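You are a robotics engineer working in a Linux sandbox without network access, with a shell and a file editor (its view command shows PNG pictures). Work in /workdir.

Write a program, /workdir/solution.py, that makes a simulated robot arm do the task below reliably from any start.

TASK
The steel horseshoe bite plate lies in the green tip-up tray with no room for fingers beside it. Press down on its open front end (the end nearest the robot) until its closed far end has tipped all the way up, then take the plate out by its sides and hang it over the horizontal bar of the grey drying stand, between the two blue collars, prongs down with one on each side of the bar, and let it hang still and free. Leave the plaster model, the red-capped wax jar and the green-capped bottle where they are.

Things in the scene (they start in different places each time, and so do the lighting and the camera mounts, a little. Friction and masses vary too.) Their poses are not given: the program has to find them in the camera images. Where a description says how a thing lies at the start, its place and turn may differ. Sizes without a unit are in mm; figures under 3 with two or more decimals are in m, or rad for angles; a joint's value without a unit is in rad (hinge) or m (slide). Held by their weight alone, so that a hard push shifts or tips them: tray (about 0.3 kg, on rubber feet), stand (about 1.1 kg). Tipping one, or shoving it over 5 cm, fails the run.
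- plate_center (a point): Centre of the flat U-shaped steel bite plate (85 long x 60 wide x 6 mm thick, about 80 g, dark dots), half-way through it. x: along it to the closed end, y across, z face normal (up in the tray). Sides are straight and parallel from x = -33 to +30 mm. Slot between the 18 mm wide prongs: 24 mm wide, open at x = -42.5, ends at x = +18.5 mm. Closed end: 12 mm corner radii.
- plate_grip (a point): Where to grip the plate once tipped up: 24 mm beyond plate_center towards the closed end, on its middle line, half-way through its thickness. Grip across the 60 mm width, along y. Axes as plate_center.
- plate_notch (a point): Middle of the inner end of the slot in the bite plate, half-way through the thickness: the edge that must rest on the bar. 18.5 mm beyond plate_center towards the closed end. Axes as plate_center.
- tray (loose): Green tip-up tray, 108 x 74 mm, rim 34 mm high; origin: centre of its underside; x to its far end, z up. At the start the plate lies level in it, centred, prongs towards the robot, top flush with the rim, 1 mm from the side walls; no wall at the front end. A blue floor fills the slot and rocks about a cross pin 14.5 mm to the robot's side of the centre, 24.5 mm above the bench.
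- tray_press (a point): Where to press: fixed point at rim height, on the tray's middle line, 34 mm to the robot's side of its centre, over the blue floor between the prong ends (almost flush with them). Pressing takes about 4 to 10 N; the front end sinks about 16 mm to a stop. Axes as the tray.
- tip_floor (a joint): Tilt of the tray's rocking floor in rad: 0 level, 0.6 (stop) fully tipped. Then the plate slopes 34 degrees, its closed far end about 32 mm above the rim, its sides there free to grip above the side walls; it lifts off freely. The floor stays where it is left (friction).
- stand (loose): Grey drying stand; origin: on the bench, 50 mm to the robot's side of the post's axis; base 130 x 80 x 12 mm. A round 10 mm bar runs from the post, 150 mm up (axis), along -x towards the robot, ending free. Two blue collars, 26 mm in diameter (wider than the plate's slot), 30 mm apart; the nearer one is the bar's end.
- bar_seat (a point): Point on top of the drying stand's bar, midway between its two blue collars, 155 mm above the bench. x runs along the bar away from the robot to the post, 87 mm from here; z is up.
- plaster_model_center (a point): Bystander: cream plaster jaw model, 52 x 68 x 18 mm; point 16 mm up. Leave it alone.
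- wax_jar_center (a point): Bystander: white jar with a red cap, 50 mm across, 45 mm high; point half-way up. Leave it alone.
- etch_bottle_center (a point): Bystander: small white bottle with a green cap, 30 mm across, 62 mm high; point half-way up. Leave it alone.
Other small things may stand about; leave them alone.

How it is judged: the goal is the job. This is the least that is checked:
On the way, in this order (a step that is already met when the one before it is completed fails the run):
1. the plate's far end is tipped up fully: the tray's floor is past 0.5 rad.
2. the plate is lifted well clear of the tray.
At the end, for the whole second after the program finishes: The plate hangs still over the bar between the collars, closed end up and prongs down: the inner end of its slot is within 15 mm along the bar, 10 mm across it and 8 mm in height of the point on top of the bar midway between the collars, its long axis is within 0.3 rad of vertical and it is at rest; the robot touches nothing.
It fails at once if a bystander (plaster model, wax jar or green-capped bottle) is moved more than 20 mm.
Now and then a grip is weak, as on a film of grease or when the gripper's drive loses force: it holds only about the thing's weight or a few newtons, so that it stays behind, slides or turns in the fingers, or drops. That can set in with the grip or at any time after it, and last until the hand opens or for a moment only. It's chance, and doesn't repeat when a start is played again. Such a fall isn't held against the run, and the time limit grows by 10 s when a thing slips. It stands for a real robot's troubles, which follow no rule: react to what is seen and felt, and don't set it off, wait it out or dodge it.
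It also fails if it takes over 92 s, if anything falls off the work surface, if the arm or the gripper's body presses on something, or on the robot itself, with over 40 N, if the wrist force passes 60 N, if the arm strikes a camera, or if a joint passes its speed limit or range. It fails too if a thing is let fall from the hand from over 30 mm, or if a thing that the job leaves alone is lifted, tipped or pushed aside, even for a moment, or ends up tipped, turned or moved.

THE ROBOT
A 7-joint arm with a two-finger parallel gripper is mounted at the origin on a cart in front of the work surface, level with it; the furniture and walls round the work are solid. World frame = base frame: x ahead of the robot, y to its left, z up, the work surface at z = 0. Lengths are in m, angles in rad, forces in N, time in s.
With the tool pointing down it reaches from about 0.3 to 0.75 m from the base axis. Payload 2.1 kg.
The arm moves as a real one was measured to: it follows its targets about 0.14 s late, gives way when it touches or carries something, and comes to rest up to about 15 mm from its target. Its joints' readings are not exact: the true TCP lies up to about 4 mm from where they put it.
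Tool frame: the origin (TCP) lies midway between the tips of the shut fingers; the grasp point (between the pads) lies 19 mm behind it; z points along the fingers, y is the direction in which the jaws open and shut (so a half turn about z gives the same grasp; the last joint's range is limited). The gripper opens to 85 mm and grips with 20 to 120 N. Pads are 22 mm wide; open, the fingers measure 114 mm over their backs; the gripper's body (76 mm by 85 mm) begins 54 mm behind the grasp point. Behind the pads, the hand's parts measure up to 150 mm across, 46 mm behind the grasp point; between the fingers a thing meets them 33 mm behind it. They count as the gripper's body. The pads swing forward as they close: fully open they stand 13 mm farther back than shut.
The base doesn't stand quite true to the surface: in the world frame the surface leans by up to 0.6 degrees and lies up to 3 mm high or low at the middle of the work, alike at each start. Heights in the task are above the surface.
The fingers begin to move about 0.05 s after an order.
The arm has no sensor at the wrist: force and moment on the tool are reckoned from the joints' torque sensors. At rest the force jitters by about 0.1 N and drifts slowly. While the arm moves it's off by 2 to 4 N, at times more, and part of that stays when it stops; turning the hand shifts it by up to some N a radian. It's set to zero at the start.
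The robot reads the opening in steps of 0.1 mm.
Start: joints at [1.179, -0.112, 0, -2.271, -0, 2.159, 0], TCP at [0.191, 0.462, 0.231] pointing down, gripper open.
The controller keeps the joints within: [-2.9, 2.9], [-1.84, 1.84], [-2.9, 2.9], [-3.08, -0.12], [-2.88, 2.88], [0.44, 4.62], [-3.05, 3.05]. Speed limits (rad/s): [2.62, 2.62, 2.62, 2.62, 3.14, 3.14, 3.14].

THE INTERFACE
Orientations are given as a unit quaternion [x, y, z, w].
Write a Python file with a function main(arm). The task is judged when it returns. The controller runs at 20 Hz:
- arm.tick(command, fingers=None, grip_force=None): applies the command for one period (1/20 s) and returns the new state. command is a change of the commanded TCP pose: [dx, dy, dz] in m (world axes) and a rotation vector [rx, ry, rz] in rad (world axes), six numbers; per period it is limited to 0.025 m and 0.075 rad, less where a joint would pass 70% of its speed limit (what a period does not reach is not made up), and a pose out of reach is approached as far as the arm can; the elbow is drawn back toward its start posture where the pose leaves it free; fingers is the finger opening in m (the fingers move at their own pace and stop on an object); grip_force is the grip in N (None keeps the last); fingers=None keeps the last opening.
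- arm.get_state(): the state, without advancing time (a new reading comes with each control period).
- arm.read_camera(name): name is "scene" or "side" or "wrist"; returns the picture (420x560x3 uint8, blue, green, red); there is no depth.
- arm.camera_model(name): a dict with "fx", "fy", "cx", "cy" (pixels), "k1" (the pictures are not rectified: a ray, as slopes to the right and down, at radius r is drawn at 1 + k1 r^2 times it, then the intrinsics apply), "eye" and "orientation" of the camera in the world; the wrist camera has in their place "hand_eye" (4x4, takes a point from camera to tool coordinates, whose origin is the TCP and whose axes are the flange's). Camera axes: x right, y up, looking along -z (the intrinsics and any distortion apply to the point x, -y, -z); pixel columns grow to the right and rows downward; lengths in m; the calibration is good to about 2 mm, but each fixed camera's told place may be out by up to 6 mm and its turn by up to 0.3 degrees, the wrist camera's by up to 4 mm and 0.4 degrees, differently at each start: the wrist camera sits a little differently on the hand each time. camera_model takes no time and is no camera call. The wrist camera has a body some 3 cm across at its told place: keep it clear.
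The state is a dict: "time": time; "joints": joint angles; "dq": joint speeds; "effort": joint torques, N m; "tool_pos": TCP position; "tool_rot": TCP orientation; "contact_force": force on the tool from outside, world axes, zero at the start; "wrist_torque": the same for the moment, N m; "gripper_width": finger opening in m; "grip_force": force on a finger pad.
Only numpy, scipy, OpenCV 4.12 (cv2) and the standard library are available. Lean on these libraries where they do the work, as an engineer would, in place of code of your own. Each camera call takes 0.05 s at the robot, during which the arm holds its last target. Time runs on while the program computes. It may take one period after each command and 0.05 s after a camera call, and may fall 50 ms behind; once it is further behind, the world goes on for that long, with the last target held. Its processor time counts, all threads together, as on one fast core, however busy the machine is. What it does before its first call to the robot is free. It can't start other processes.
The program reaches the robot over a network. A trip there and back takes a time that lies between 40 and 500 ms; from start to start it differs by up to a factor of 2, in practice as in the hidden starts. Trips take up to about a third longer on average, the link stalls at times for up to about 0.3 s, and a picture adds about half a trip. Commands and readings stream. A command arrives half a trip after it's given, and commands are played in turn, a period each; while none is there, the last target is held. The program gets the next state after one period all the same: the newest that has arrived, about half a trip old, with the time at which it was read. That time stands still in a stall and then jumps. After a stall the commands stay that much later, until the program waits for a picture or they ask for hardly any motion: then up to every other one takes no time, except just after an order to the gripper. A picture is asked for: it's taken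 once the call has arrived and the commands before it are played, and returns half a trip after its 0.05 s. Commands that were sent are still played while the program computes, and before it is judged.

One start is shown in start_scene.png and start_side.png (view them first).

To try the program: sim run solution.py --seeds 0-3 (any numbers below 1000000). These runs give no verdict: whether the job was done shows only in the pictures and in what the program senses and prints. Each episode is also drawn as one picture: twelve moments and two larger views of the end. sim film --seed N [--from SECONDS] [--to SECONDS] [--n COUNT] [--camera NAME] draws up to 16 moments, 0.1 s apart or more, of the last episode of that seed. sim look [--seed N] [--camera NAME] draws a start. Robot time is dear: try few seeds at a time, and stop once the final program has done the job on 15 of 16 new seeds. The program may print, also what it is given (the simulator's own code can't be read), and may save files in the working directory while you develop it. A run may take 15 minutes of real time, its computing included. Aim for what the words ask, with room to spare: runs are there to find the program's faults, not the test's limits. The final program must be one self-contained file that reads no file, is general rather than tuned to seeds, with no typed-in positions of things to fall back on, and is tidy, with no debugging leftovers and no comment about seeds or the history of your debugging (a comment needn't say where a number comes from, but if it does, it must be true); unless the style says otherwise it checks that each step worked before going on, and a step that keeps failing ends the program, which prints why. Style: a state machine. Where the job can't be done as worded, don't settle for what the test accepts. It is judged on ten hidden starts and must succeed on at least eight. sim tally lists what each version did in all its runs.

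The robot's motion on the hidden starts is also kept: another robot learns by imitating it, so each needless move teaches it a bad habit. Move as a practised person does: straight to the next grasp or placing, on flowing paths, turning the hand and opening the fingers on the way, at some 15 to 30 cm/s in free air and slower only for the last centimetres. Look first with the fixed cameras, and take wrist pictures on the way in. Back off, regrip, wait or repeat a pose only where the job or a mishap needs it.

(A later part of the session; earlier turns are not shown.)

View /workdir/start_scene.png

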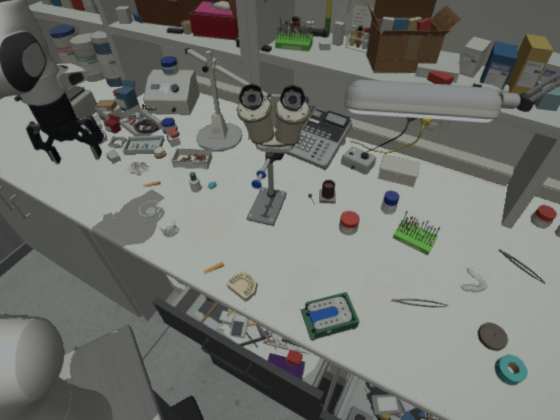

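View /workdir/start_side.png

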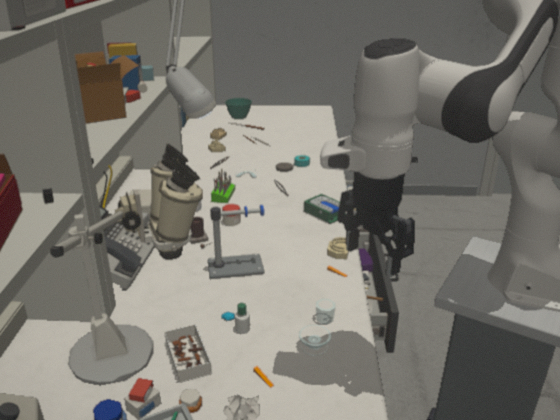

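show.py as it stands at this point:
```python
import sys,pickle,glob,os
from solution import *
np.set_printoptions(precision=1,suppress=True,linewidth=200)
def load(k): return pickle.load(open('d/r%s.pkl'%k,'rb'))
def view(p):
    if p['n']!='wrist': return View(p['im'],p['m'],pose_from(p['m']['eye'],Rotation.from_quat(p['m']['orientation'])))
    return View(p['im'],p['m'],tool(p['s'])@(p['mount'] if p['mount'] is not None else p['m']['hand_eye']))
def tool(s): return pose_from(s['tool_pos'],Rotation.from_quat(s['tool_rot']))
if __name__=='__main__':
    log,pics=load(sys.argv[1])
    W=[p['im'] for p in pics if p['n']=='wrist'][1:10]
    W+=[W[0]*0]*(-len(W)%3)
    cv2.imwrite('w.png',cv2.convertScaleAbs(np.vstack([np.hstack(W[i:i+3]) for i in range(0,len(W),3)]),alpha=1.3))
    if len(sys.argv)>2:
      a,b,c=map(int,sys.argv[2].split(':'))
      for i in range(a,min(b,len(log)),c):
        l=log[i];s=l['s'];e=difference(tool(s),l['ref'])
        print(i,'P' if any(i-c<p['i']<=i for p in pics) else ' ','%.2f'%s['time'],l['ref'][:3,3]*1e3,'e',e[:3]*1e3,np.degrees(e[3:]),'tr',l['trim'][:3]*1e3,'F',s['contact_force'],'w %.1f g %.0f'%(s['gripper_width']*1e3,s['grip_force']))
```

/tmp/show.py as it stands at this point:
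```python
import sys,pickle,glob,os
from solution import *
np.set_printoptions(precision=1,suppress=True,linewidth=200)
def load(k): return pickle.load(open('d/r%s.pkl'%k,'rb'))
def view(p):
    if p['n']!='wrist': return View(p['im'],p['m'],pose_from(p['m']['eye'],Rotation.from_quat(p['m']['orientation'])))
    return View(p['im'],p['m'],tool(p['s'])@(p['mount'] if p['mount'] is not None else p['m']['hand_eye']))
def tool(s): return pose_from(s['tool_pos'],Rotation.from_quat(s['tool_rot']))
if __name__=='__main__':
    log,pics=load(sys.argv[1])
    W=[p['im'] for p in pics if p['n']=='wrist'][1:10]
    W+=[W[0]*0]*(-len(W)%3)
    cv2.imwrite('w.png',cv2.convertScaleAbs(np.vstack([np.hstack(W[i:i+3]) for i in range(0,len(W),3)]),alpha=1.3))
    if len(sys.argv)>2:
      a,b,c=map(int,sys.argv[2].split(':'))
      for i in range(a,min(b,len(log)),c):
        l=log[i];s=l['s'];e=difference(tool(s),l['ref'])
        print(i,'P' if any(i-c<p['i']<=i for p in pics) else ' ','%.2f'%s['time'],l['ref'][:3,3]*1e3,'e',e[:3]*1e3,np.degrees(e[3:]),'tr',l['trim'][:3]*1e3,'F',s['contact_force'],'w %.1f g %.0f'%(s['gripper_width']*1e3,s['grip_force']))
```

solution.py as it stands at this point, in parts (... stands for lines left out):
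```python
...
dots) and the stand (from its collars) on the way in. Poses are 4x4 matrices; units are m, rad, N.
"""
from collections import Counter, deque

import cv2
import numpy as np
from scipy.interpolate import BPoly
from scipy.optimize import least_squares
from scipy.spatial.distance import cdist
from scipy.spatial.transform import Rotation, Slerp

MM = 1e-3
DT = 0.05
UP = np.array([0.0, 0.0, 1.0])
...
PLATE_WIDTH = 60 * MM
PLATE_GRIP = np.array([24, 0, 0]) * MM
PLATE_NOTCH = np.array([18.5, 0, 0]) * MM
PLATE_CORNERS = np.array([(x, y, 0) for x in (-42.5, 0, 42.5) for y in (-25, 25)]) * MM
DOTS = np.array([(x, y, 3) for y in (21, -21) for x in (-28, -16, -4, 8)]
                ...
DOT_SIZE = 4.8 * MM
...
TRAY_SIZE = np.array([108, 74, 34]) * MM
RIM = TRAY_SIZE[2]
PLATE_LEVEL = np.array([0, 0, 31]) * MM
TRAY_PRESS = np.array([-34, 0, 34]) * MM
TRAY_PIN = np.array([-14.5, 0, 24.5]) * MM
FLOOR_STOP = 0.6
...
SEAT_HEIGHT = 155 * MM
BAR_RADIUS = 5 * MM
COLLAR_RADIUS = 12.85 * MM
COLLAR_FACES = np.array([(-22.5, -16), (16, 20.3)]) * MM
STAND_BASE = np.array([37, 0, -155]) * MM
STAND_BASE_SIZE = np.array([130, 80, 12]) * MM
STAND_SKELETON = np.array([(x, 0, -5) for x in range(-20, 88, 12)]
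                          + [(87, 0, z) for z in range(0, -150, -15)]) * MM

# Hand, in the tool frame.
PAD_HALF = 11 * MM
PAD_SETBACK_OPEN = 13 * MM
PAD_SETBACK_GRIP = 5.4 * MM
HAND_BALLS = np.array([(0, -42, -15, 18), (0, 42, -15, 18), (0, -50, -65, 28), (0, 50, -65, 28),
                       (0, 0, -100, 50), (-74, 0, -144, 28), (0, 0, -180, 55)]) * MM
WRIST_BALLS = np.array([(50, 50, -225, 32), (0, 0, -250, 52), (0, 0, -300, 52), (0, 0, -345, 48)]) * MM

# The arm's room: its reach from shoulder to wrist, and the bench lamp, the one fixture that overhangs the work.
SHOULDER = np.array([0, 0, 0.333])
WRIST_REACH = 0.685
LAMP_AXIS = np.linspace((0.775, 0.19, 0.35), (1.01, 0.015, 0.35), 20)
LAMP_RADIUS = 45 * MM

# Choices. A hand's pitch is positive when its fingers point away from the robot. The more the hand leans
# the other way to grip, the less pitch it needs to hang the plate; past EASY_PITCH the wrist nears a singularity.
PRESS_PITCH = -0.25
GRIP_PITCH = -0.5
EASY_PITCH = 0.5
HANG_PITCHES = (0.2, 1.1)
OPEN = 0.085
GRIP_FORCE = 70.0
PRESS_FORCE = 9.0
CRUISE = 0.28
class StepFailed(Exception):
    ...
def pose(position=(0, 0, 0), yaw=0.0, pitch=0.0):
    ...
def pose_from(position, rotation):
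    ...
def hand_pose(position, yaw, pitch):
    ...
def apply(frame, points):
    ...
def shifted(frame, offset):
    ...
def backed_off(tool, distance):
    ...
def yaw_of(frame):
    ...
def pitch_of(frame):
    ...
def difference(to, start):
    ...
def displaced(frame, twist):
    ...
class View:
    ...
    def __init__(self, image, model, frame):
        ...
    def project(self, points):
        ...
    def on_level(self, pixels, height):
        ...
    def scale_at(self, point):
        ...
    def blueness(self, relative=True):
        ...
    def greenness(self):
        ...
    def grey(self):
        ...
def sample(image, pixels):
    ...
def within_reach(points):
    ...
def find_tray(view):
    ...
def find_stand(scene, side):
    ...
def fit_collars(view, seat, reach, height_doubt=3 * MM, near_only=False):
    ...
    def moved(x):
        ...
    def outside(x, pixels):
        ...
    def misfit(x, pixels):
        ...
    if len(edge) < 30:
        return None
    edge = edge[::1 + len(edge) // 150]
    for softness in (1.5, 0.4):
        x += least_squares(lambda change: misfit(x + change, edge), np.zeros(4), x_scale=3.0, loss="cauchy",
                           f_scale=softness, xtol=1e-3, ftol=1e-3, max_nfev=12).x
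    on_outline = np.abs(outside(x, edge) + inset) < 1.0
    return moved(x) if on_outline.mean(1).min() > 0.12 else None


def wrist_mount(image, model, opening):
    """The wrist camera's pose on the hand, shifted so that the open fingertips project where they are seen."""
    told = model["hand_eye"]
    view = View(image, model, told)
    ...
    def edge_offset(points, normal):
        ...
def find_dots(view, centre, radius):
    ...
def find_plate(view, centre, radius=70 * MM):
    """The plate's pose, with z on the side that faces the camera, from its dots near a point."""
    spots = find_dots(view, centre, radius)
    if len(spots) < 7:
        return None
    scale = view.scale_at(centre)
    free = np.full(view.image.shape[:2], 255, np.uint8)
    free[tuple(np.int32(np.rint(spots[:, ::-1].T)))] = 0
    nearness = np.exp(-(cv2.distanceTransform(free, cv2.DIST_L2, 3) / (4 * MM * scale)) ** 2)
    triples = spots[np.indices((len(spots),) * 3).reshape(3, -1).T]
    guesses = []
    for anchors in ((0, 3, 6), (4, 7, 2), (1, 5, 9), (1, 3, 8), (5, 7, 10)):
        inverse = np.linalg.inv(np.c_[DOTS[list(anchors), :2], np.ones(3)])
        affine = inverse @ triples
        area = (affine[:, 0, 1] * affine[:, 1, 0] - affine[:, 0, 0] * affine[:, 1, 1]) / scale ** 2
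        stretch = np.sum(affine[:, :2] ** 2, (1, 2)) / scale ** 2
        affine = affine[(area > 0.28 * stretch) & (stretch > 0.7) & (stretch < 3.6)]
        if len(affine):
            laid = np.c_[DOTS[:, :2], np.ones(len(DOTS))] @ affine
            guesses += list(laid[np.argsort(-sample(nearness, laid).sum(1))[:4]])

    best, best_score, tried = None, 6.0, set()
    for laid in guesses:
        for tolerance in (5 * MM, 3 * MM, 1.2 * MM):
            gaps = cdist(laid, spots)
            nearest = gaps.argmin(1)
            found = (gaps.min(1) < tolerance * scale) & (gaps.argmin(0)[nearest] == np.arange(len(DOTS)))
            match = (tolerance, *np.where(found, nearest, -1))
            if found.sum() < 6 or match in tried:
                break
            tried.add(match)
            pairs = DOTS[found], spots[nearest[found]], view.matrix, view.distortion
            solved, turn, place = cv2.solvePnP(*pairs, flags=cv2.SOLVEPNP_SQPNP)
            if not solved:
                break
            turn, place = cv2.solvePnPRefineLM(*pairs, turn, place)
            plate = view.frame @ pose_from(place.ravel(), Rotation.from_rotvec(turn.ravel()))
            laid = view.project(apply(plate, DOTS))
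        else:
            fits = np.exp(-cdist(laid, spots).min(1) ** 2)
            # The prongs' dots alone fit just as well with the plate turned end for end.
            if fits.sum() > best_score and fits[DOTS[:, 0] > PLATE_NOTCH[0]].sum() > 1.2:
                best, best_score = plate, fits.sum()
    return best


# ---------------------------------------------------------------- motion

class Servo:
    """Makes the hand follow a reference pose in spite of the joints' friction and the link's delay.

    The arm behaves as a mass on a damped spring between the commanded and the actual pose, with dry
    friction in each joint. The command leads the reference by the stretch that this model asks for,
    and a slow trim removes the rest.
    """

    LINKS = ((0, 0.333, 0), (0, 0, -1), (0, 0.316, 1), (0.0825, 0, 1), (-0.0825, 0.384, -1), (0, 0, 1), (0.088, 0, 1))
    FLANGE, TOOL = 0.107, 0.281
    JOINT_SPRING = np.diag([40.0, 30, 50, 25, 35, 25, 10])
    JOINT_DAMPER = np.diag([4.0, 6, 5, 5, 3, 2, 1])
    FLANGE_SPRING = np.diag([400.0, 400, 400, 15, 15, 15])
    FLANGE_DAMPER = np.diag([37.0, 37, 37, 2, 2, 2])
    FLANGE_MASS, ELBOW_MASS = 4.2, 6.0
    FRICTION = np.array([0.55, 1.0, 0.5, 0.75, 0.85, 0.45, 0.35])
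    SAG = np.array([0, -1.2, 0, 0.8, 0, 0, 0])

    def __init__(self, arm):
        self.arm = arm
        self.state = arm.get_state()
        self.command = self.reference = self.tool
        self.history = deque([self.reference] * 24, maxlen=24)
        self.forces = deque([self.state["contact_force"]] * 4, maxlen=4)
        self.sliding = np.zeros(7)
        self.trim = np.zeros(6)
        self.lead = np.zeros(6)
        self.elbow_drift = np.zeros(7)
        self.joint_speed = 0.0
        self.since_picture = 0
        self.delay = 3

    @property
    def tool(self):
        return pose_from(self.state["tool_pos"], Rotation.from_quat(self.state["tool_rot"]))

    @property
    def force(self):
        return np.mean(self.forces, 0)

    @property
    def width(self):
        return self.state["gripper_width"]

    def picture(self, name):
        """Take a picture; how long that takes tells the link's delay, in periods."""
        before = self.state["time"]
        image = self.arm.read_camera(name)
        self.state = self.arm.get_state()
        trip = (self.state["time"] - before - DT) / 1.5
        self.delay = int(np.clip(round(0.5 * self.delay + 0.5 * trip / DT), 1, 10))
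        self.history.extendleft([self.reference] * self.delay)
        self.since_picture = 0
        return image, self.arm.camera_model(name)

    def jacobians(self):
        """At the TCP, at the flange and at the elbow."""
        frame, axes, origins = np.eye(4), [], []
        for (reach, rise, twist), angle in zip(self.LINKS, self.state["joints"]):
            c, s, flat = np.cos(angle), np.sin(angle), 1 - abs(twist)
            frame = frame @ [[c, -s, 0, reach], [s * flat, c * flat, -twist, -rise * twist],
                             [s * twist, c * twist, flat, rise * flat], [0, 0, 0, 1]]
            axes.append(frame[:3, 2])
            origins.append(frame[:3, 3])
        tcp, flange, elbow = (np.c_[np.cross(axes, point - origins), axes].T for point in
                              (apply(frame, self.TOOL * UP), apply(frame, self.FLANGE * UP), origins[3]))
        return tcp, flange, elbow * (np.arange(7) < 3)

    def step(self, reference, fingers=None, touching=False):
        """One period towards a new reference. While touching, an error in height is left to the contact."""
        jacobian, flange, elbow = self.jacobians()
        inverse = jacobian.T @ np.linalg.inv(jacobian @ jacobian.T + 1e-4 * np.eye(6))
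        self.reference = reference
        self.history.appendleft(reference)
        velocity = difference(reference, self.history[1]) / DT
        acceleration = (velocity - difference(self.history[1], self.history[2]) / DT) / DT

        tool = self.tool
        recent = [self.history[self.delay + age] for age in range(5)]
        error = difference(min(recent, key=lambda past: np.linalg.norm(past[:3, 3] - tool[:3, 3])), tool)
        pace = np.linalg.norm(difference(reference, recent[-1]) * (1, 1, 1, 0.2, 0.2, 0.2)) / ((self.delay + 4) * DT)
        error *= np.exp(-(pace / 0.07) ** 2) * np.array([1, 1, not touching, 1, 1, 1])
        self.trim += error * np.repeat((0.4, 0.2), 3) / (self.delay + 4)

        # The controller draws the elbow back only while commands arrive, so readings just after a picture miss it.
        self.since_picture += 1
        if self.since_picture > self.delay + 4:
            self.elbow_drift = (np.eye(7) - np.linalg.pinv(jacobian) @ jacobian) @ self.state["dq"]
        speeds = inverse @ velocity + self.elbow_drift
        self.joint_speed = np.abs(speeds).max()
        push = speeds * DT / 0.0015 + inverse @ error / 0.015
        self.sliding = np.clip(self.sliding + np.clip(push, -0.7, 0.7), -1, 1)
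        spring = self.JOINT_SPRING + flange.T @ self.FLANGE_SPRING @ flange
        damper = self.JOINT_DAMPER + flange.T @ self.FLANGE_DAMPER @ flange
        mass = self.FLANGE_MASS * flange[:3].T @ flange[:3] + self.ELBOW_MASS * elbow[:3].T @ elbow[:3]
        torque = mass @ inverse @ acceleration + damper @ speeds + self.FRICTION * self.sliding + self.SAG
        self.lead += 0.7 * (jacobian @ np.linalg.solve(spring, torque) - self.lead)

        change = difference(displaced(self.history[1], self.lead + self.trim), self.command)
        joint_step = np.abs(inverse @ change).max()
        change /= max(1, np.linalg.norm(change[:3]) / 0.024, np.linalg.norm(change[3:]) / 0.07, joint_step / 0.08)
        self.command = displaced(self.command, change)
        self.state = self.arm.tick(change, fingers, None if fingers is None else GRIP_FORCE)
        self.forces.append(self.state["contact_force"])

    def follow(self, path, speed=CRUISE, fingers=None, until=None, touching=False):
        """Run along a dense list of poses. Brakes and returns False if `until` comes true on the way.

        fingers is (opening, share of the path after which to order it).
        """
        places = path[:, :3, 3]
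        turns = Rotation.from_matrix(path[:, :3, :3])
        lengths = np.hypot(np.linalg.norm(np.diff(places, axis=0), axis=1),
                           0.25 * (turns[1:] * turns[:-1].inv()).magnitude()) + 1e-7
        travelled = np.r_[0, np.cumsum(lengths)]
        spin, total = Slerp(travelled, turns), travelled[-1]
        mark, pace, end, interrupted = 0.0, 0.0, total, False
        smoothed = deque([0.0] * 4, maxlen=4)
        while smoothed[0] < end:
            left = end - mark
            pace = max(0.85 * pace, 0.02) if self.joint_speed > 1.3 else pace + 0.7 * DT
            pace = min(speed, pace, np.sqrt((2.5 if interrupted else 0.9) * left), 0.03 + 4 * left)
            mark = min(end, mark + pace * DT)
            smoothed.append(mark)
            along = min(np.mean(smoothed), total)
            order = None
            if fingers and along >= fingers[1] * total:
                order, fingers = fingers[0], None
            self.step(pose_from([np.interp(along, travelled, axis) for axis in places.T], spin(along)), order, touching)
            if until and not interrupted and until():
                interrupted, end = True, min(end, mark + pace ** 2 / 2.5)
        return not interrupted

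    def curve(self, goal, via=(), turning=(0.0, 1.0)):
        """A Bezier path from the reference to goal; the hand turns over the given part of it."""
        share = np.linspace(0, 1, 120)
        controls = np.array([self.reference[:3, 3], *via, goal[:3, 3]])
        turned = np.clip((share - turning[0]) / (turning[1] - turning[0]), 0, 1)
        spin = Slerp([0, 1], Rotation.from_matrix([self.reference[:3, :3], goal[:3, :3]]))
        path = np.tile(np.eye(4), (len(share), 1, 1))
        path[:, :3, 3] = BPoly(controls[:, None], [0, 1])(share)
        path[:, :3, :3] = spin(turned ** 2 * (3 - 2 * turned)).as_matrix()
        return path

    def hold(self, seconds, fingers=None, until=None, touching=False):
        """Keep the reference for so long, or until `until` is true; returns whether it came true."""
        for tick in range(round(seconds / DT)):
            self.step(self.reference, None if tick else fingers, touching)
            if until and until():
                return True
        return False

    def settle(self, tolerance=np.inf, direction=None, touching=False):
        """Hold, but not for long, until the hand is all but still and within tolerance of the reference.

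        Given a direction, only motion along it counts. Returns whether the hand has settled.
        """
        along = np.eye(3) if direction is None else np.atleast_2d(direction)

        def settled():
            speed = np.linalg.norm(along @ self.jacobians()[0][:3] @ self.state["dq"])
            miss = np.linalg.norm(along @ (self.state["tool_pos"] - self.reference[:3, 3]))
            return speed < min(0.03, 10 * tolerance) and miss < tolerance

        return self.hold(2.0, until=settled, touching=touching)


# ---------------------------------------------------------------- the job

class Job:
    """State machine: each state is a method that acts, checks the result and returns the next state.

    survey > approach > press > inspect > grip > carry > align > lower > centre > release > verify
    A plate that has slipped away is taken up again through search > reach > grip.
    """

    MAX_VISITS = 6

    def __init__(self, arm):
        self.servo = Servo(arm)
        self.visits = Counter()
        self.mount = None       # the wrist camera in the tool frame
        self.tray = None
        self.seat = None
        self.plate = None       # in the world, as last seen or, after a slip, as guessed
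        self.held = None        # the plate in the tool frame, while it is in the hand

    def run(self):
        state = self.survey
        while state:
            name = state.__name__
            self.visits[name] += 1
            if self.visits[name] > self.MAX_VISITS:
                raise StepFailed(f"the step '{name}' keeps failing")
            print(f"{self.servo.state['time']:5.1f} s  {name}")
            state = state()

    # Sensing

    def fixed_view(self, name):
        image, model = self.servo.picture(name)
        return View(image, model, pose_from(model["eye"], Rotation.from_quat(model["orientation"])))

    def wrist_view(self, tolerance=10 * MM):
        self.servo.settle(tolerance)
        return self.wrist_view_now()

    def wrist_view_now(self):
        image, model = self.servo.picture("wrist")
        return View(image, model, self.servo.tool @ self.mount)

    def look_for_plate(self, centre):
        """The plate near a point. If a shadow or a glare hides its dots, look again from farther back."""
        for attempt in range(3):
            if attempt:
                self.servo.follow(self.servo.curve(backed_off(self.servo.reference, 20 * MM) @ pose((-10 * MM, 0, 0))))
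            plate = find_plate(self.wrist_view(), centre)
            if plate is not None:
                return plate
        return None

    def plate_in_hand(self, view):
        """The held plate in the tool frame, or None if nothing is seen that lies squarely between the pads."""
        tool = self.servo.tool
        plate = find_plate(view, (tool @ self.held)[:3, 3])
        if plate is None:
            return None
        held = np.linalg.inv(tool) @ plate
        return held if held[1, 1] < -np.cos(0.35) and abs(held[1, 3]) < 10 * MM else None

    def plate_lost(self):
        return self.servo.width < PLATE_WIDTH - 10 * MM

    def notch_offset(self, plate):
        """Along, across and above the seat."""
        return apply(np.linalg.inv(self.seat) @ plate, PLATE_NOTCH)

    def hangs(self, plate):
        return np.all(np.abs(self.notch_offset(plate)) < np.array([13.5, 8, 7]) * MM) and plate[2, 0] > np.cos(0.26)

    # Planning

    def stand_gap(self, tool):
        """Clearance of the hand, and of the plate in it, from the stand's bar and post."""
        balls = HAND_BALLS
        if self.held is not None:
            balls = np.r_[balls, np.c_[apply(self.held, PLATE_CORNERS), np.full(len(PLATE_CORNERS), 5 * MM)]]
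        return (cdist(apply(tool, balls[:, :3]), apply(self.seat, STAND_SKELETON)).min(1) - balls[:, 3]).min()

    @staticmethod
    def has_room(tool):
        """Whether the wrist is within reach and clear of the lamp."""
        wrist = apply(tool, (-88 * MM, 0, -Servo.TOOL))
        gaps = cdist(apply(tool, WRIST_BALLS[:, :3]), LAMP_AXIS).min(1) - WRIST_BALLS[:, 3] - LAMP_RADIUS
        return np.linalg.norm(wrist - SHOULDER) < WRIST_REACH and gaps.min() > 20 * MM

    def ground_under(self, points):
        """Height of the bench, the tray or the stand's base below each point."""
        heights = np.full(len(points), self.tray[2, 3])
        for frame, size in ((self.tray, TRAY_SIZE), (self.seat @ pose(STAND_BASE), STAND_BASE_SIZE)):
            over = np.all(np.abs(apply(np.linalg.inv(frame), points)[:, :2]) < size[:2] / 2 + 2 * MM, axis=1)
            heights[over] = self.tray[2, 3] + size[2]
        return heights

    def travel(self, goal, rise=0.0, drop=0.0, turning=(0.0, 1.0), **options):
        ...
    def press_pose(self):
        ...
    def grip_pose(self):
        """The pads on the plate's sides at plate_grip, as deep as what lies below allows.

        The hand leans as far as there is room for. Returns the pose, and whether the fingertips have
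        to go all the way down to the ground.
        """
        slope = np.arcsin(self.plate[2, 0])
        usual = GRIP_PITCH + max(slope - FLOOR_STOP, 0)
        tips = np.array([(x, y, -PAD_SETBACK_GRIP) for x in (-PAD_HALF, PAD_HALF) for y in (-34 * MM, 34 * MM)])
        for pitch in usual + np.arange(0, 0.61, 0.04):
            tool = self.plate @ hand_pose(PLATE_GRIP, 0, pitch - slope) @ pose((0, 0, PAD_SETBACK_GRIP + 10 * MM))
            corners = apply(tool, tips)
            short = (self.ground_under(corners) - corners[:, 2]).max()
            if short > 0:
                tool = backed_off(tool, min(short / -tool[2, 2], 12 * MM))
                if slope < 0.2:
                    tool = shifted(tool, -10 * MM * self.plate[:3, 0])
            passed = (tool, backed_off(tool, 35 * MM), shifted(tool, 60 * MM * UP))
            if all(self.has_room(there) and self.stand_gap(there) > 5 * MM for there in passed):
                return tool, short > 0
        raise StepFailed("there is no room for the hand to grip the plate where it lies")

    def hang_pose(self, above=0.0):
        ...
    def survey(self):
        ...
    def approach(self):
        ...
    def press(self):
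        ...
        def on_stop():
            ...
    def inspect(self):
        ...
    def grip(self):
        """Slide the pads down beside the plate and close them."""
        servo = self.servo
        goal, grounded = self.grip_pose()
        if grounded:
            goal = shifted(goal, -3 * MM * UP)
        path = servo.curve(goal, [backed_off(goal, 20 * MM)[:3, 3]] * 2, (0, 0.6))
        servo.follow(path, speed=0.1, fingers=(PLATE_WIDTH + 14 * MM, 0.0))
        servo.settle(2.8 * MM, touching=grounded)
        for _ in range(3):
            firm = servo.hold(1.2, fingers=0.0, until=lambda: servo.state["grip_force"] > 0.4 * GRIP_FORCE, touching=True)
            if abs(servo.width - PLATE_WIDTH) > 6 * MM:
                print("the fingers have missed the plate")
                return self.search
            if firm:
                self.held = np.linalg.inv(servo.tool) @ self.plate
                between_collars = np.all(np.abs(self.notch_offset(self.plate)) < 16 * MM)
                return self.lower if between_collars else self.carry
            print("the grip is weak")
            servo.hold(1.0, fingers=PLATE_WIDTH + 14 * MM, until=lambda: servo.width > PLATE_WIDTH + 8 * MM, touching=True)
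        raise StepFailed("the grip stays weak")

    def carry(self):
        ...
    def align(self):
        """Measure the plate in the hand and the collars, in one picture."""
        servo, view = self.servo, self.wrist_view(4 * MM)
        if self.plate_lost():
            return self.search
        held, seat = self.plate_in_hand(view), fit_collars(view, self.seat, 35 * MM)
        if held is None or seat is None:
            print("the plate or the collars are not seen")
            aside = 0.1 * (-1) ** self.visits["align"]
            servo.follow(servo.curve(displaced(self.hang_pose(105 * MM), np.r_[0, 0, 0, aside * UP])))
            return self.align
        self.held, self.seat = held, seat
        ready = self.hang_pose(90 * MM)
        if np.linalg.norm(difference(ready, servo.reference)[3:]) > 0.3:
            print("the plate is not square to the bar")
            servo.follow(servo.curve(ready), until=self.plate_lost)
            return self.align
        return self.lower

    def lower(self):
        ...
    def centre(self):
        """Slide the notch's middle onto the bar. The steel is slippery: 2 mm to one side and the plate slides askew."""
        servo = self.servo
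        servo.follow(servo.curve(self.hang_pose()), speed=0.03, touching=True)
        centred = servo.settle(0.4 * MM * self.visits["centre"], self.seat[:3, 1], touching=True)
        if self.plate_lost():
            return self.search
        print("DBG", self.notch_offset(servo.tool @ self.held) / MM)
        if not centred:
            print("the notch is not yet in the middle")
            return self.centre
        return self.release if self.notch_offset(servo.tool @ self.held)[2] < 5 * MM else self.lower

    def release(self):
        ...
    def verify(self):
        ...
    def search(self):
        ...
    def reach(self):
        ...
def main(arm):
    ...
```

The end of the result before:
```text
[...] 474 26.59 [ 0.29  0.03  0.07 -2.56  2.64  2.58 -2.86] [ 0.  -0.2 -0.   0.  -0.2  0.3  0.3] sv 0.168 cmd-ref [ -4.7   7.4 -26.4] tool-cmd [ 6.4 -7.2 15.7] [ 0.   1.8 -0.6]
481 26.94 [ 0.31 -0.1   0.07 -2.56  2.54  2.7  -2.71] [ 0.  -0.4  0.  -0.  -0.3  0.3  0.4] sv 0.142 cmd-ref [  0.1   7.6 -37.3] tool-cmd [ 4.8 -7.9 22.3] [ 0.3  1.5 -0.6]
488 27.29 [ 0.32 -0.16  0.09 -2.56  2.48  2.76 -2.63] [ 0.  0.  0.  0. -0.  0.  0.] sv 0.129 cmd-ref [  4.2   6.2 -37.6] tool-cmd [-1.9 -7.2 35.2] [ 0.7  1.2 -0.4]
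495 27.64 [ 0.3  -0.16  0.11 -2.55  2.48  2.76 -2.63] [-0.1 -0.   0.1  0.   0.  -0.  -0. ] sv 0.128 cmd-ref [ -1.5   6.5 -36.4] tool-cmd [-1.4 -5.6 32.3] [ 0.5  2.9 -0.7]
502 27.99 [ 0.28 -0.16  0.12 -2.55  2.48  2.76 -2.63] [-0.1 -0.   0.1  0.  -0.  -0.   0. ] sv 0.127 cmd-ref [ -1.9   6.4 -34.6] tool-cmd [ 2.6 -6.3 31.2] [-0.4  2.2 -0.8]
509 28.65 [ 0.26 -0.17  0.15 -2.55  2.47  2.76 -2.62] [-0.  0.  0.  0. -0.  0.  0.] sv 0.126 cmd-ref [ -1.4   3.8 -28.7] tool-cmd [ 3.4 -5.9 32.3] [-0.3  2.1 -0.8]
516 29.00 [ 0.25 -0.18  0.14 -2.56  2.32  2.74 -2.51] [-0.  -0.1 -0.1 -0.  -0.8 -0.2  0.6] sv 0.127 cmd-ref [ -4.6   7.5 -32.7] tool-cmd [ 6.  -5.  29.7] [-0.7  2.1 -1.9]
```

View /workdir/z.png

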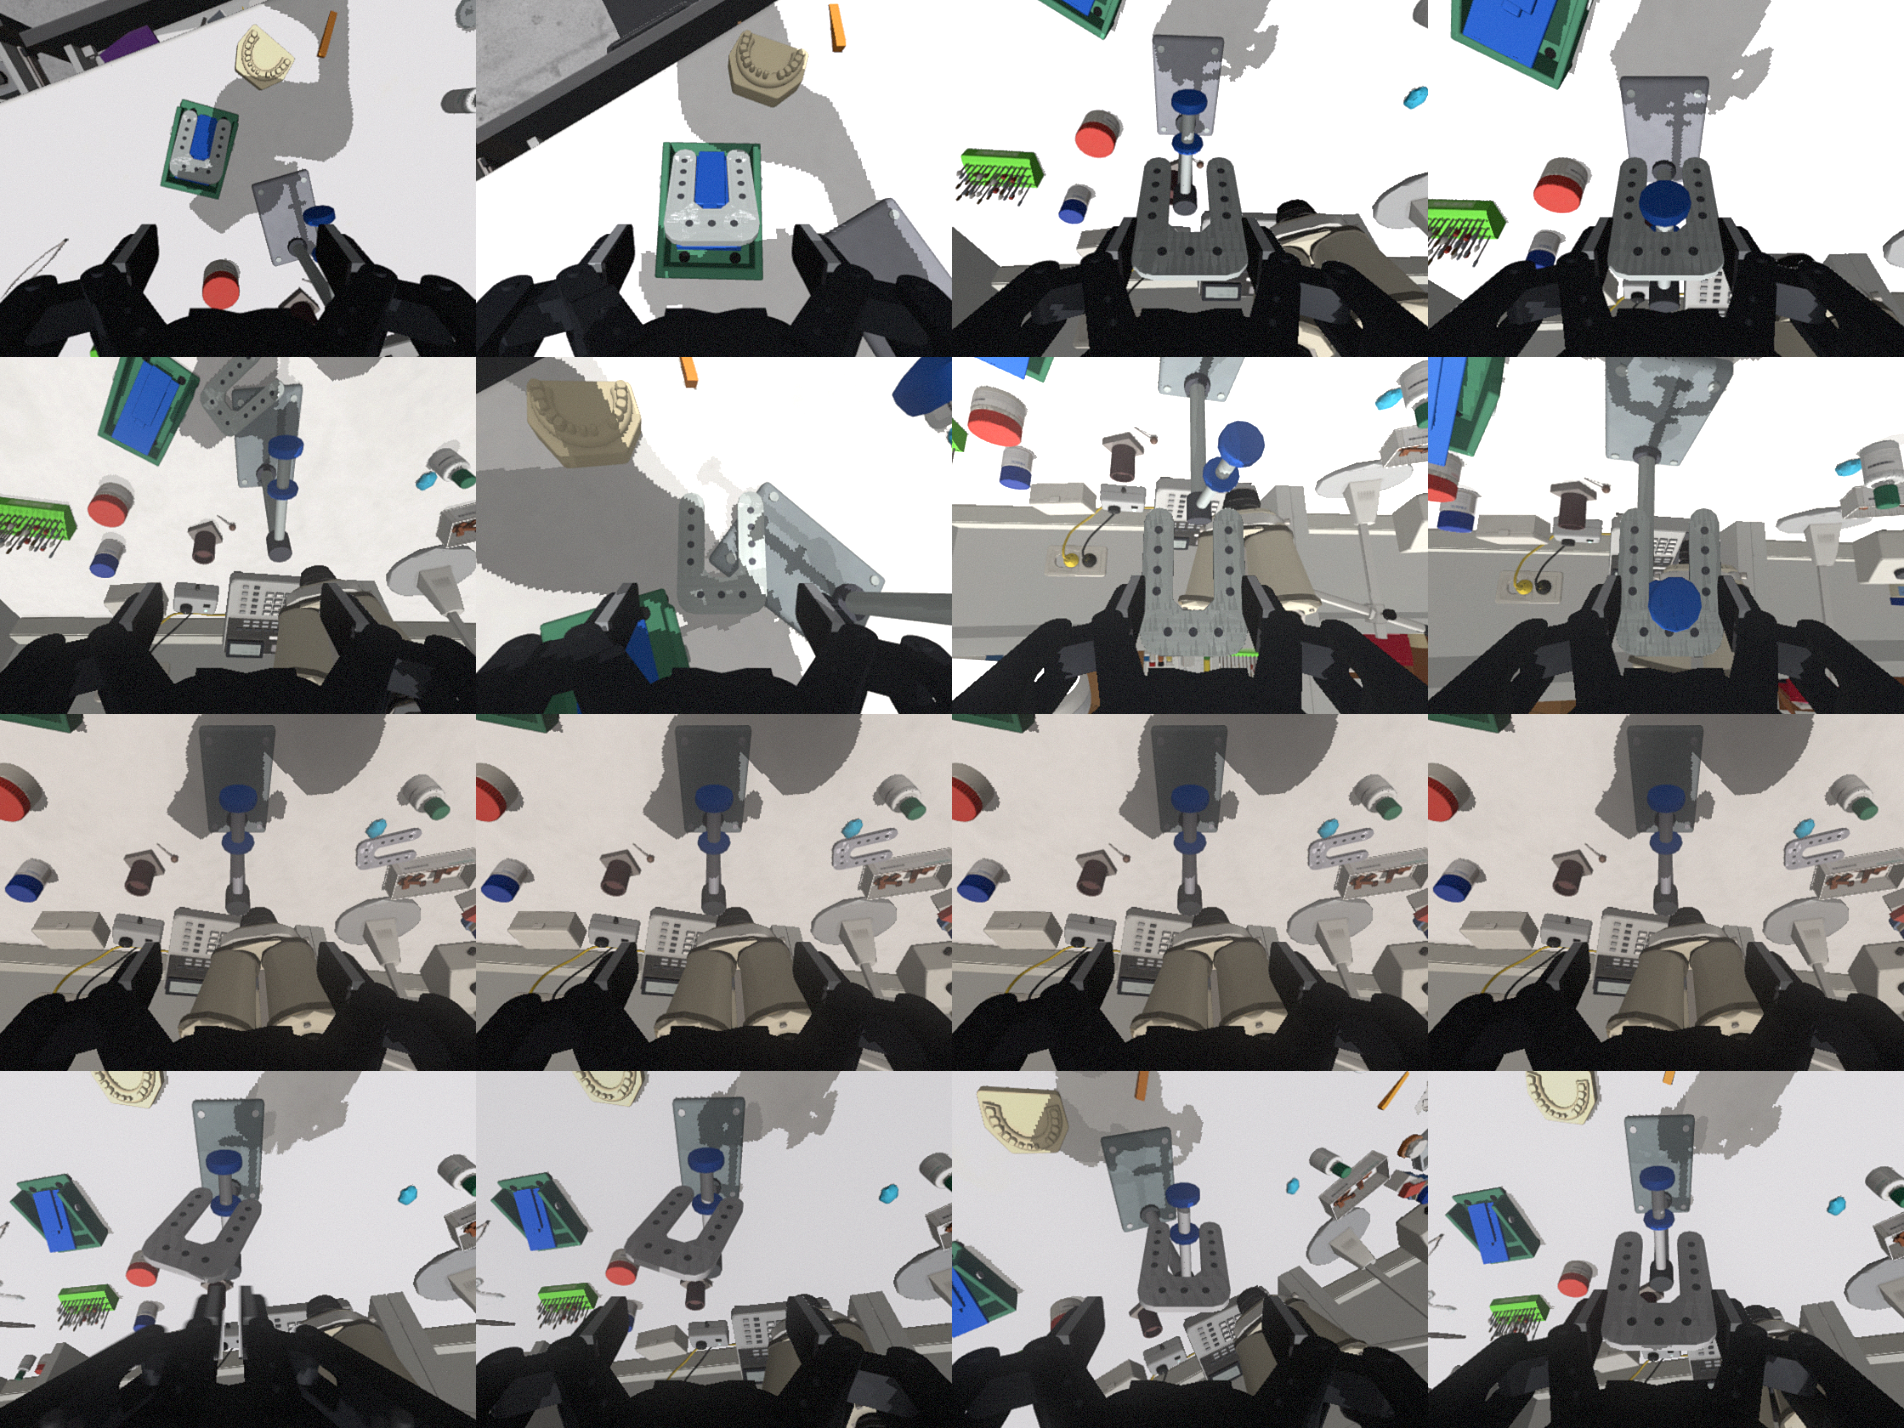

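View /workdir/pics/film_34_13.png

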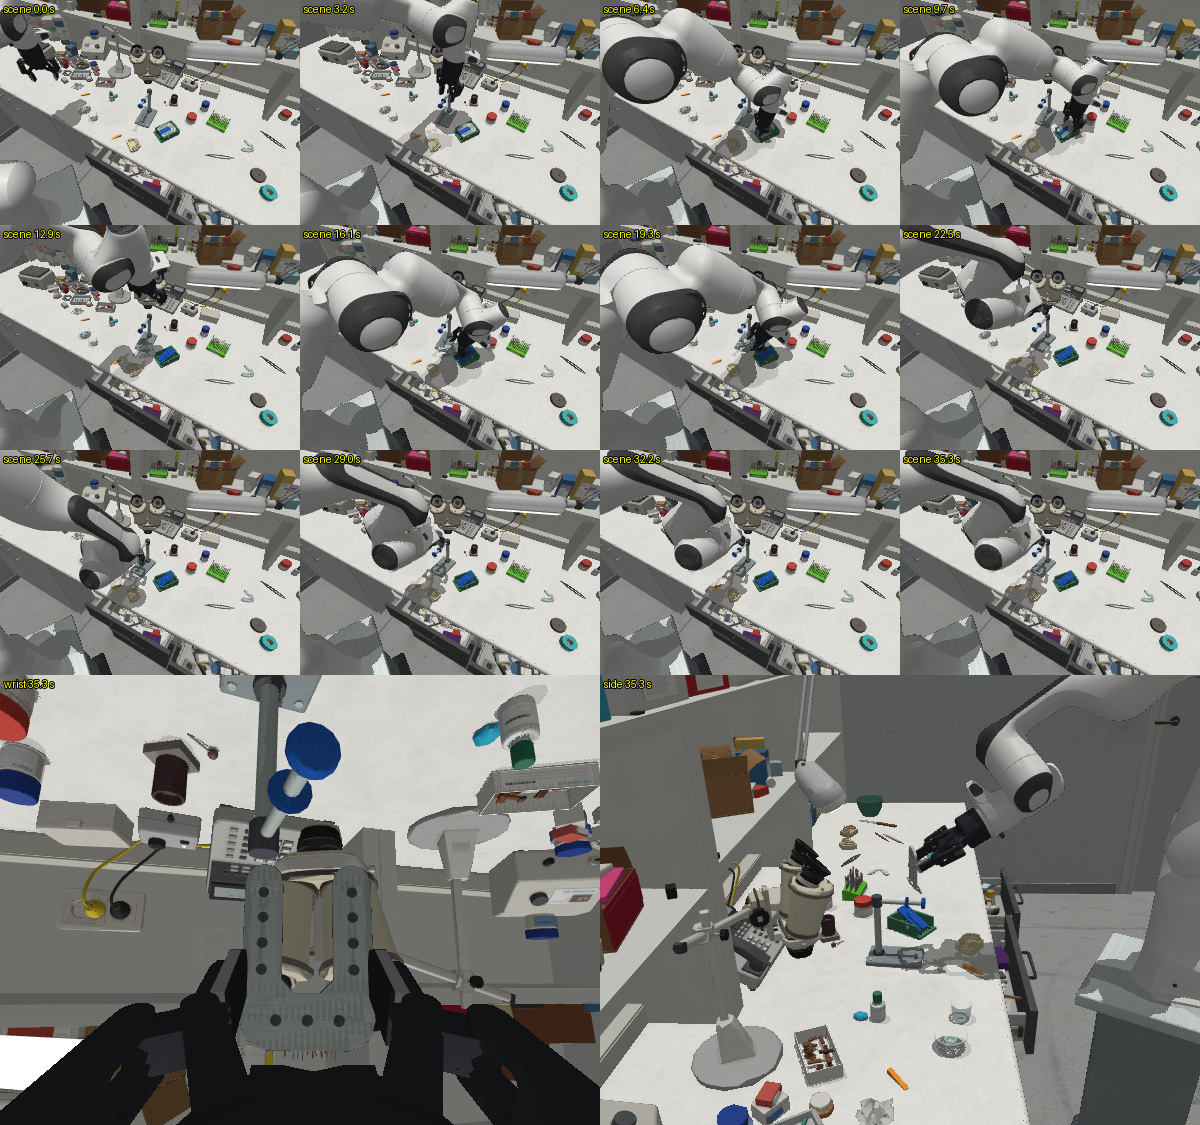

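```bash
cd /workdir; python3 - <<'E'
s=open('solution.py').read()
def rep(a,b):
    global s
    assert s.count(a)==1,a
    s=s.replace(a,b)
def between(a,b,new):
    global s
    i=s.index(a);j=s.index(b,i);s=s[:i]+new+s[j:]
between("# The arm's room:","\n# Choices.",'''# The arm's room: its reach from shoulder to wrist, and balls (centre, radius) round the fixed furniture that
# overhangs the bench, which are the lamp and the microscope's head.
SHOULDER = np.array([0, 0, 0.333])
WRIST_REACH = 0.685
FURNITURE = np.r_[np.linspace((775, 190, 350, 45), (1010, 15, 350, 45), 20),
                  np.linspace((625, 420, 250, 55), (670, 440, 110, 45), 4),
                  np.linspace((700, 360, 250, 55), (720, 400, 110, 45), 4)] * MM
''')
rep("# Hand, in the tool frame.","# Hand and wrist, in the tool frame. Balls are (centre, radius).")
rep("and balls (centre, radius) round the fixed furniture that\n# overhangs the bench, which are the lamp and the microscope's head.","and balls round the fixed furniture that overhangs\n# the bench (the lamp and the microscope's head).")
between("    @staticmethod\n    def has_room","    def ground_under(",'''    def has_room(self, tool):
        """Whether the wrist is within reach, and the hand clear of the furniture, the stand and the tray."""
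        balls = np.r_[HAND_BALLS, WRIST_BALLS]
        centres, radii = apply(tool, balls[:, :3]), balls[:, 3]
        furniture = cdist(centres, FURNITURE[:, :3]) - FURNITURE[:, 3] - radii[:, None]
        beyond = np.abs(apply(np.linalg.inv(self.tray), centres) - RIM / 2 * UP) - TRAY_SIZE / 2
        tray = np.linalg.norm(np.maximum(beyond, 0), axis=1) - radii
        behind_pads = balls[:, 2] < -50 * MM
        wrist = apply(tool, (-88 * MM, 0, -Servo.TOOL))
        return (np.linalg.norm(wrist - SHOULDER) < WRIST_REACH and furniture.min() > 20 * MM
                and self.stand_gap(tool) > 5 * MM and tray[behind_pads].min() > 0)

''')
rep("all(self.has_room(there) and self.stand_gap(there) > 5 * MM for there in passed)","all(map(self.has_room, passed))")
rep("for y in (-34 * MM, 34 * MM)])","for y in np.array([-44, -31, 31, 44]) * MM])")
between("            if short > 0:\n","            passed =",'''            grounded = short > 0 and slope < 0.3
            if short > 0:
                tool = backed_off(tool, min(short / -tool[2, 2], 12 * MM))
            if grounded:
                tool = shifted(tool, -10 * MM * self.plate[:3, 0] - 3 * MM * UP)
''')
rep("return tool, short > 0","return tool, grounded")
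rep('''        if grounded:
            goal = shifted(goal, -3 * MM * UP)
        path''','''        path''')
rep('''        servo.follow(path, speed=0.1, fingers=(PLATE_WIDTH + 14 * MM, 0.0))
        servo.settle(2.8 * MM, touching=grounded)
''','''        servo.follow(path, speed=0.1, fingers=(PLATE_WIDTH + 14 * MM, 0.0), touching=grounded)
        servo.settle(np.inf if grounded else 2.8 * MM, touching=grounded)
''')
# servo look-ahead
rep('''    def jacobians(self):
        """At the TCP, at the flange and at the elbow."""''','''    def jacobians(self, ahead=0.0):
        """At the TCP, at the flange and at the elbow, so long after the last reading."""''')
rep('''zip(self.LINKS, self.state["joints"])''','''zip(self.LINKS, self.state["joints"] + ahead * self.state["dq"])''')
rep("elbow = self.jacobians()","elbow = self.jacobians((self.delay + 1) * DT)")
rep('''            self.elbow_drift = (np.eye(7) - np.linalg.pinv(jacobian) @ jacobian) @ self.state["dq"]''','''            self_motion = null_space(self.jacobians()[0])
            self.elbow_drift = self_motion @ self_motion.T @ self.state["dq"]''')
rep("from scipy.optimize","from scipy.linalg import null_space\nfrom scipy.optimize")
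rep("            pace = max(0.85 * pace, 0.02) if self.joint_speed > 1.3 else pace + 0.7 * DT\n","            pace = max(0.8 * pace, 0.02) if self.joint_speed > self.MAX_JOINT_SPEED else pace + 0.7 * DT\n")
rep("    SAG = ","    MAX_JOINT_SPEED = 1.25\n    SAG = ")
s=s.replace("    MAX_JOINT_SPEED = 1.25\n    SAG = np.array([0, -1.2, 0, 0.8, 0, 0, 0])\n","    SAG = np.array([0, -1.2, 0, 0.8, 0, 0, 0])\n    MAX_JOINT_SPEED = 1.25\n")
rep("self.hold(2.0, until=settled","self.hold(3.0, until=settled")
rep("0.4 * MM * self.visits[\"centre\"]","0.3 * MM * (1 + self.visits[\"centre\"])")
rep("    return moved(x) if on_outline.mean(1).min() > 0.12 else None","    print('FIT', on_outline.mean(1))\n    return moved(x) if on_outline.mean(1).min() > 0.12 else None")
rep('''        held, seat = self.plate_in_hand(view), fit_collars(view, self.seat, 35 * MM)
''','''        held, seat = self.plate_in_hand(view), self.seat_in(view)
''')
rep('''    def plate_lost(self):''','''    def seat_in(self, view):
        """The seat, from both collars. Other headings are tried in case the stand has been knocked round."""
        for turn in (0, 0.2, -0.2, 0.4, -0.4):
            seat = fit_collars(view, self.seat @ pose(yaw=turn), 35 * MM)
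            if seat is not None:
                return seat
        return None

    def plate_lost(self):''')
open('solution.py','w').write(s)
E
cat > fc.py <<'E'
from show import *
np.set_printoptions(precision=2)
for f in sorted(glob.glob('d/r*.pkl')):
    log,pics=pickle.load(open(f,'rb'))
    H=[p for p in pics if p['held'] is not None]
    if not H: continue
    p=H[0];print(f[3:9],end=' ');s=fit_collars(view(p),p['seat'],.035)
    if '263606' in f:
        for t in (.2,-.2,.4,-.4): s=fit_collars(view(p),p['seat']@pose(yaw=t),.035);print(t,None if s is None else (s[:3,3],yaw_of(s),yaw_of(p['seat'])))
    print('   scene',end=' ');find_stand(view(pics[0]),view(pics[1]))
    p=H[-1];print('   near',end=' ');fit_collars(view(p),p['seat'],.01,near_only=True)
    B=np.r_[HAND_BALLS,WRIST_BALLS];T=[tool(l['s']) for l in log[:260]]
    G=np.array([(cdist(apply(t,B[:,:3]),FURNITURE[:,:3])-FURNITURE[:,3]-B[:,3:]).min(0) for t in T]).min(0)
    print('   lamp %.0f micro %.0f'%(G[:20].min()*1e3,G[20:].min()*1e3))
E
python3 fc.py | tr '\n' ' ' | sed -E 's/ ([0-9]{6}) /\n\1 /g'
```

```text
240553 FIT [0.56 0.3 ]    scene FIT [0.54 0.41]    near FIT [0.83]    lamp 22 micro 171
244345 FIT [0.54 0.39]    scene FIT [0.5  0.38]    near FIT [0.82]    lamp 25 micro 84
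245202 FIT [0.53 0.37]    scene FIT [0.4  0.34]    near FIT [0.85]    lamp 92 micro 121
245975 FIT [0.55 0.39]    scene FIT [0.57 0.42]    near FIT [0.82]    lamp 30 micro 147
246523 FIT [0.55 0.39]    scene FIT [0.56 0.42]    near FIT [0.8]    lamp 99 micro 119
254510 FIT [0.54 0.39]    scene FIT [0.5  0.41]    near FIT [0.82]    lamp 53 micro 52
255683 FIT [0.47 0.33]    scene FIT [0.49 0.33]    near FIT [0.82]    lamp 23 micro 98
259143 FIT [0.54 0.37]    scene FIT [0.53 0.47]    near FIT [0.99]    lamp 99 micro 85
263606 FIT [0.51 0.16] FIT [0.55 0.04] 0.2 None FIT [0.55 0.37] -0.2 (array([0.51, 0.23, 0.15]), np.float64(0.4449212286129679), np.float64(0.6303337288613893)) FIT [0.48 0.07] 0.4 None FIT [0.52 0.34] -0.4 (array([0.51, 0.23, 0.15]), np.float64(0.4446891675938364), np.float64(0.6303337288613893))    scene FIT [0.55 0.41]    near FIT [0.65]    lamp 21 micro 124
264078 FIT [0.56 0.37]    scene FIT [0.54 0.43]    near FIT [0.99]    lamp 133 micro 152
266051 FIT [0.54 0.39]    scene FIT [0.53 0.45]    near FIT [0.83]    lamp 163 micro 217
270608 FIT [0.54 0.4 ]    scene FIT [0.58 0.38]    near FIT [0.81]    lamp 101 micro 113
275324 FIT [0.51 0.35]    scene FIT [0.53 0.44]    near FIT [0.99]    lamp 102 micro 122
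275484 FIT [0.55 0.4 ]    scene FIT [0.36 0.29]    near FIT [0.84]    lamp 48 micro 182
276962 FIT [0.53 0.39]    scene FIT [0.53 0.45]    near FIT [0.84]    lamp 98 micro 103
```

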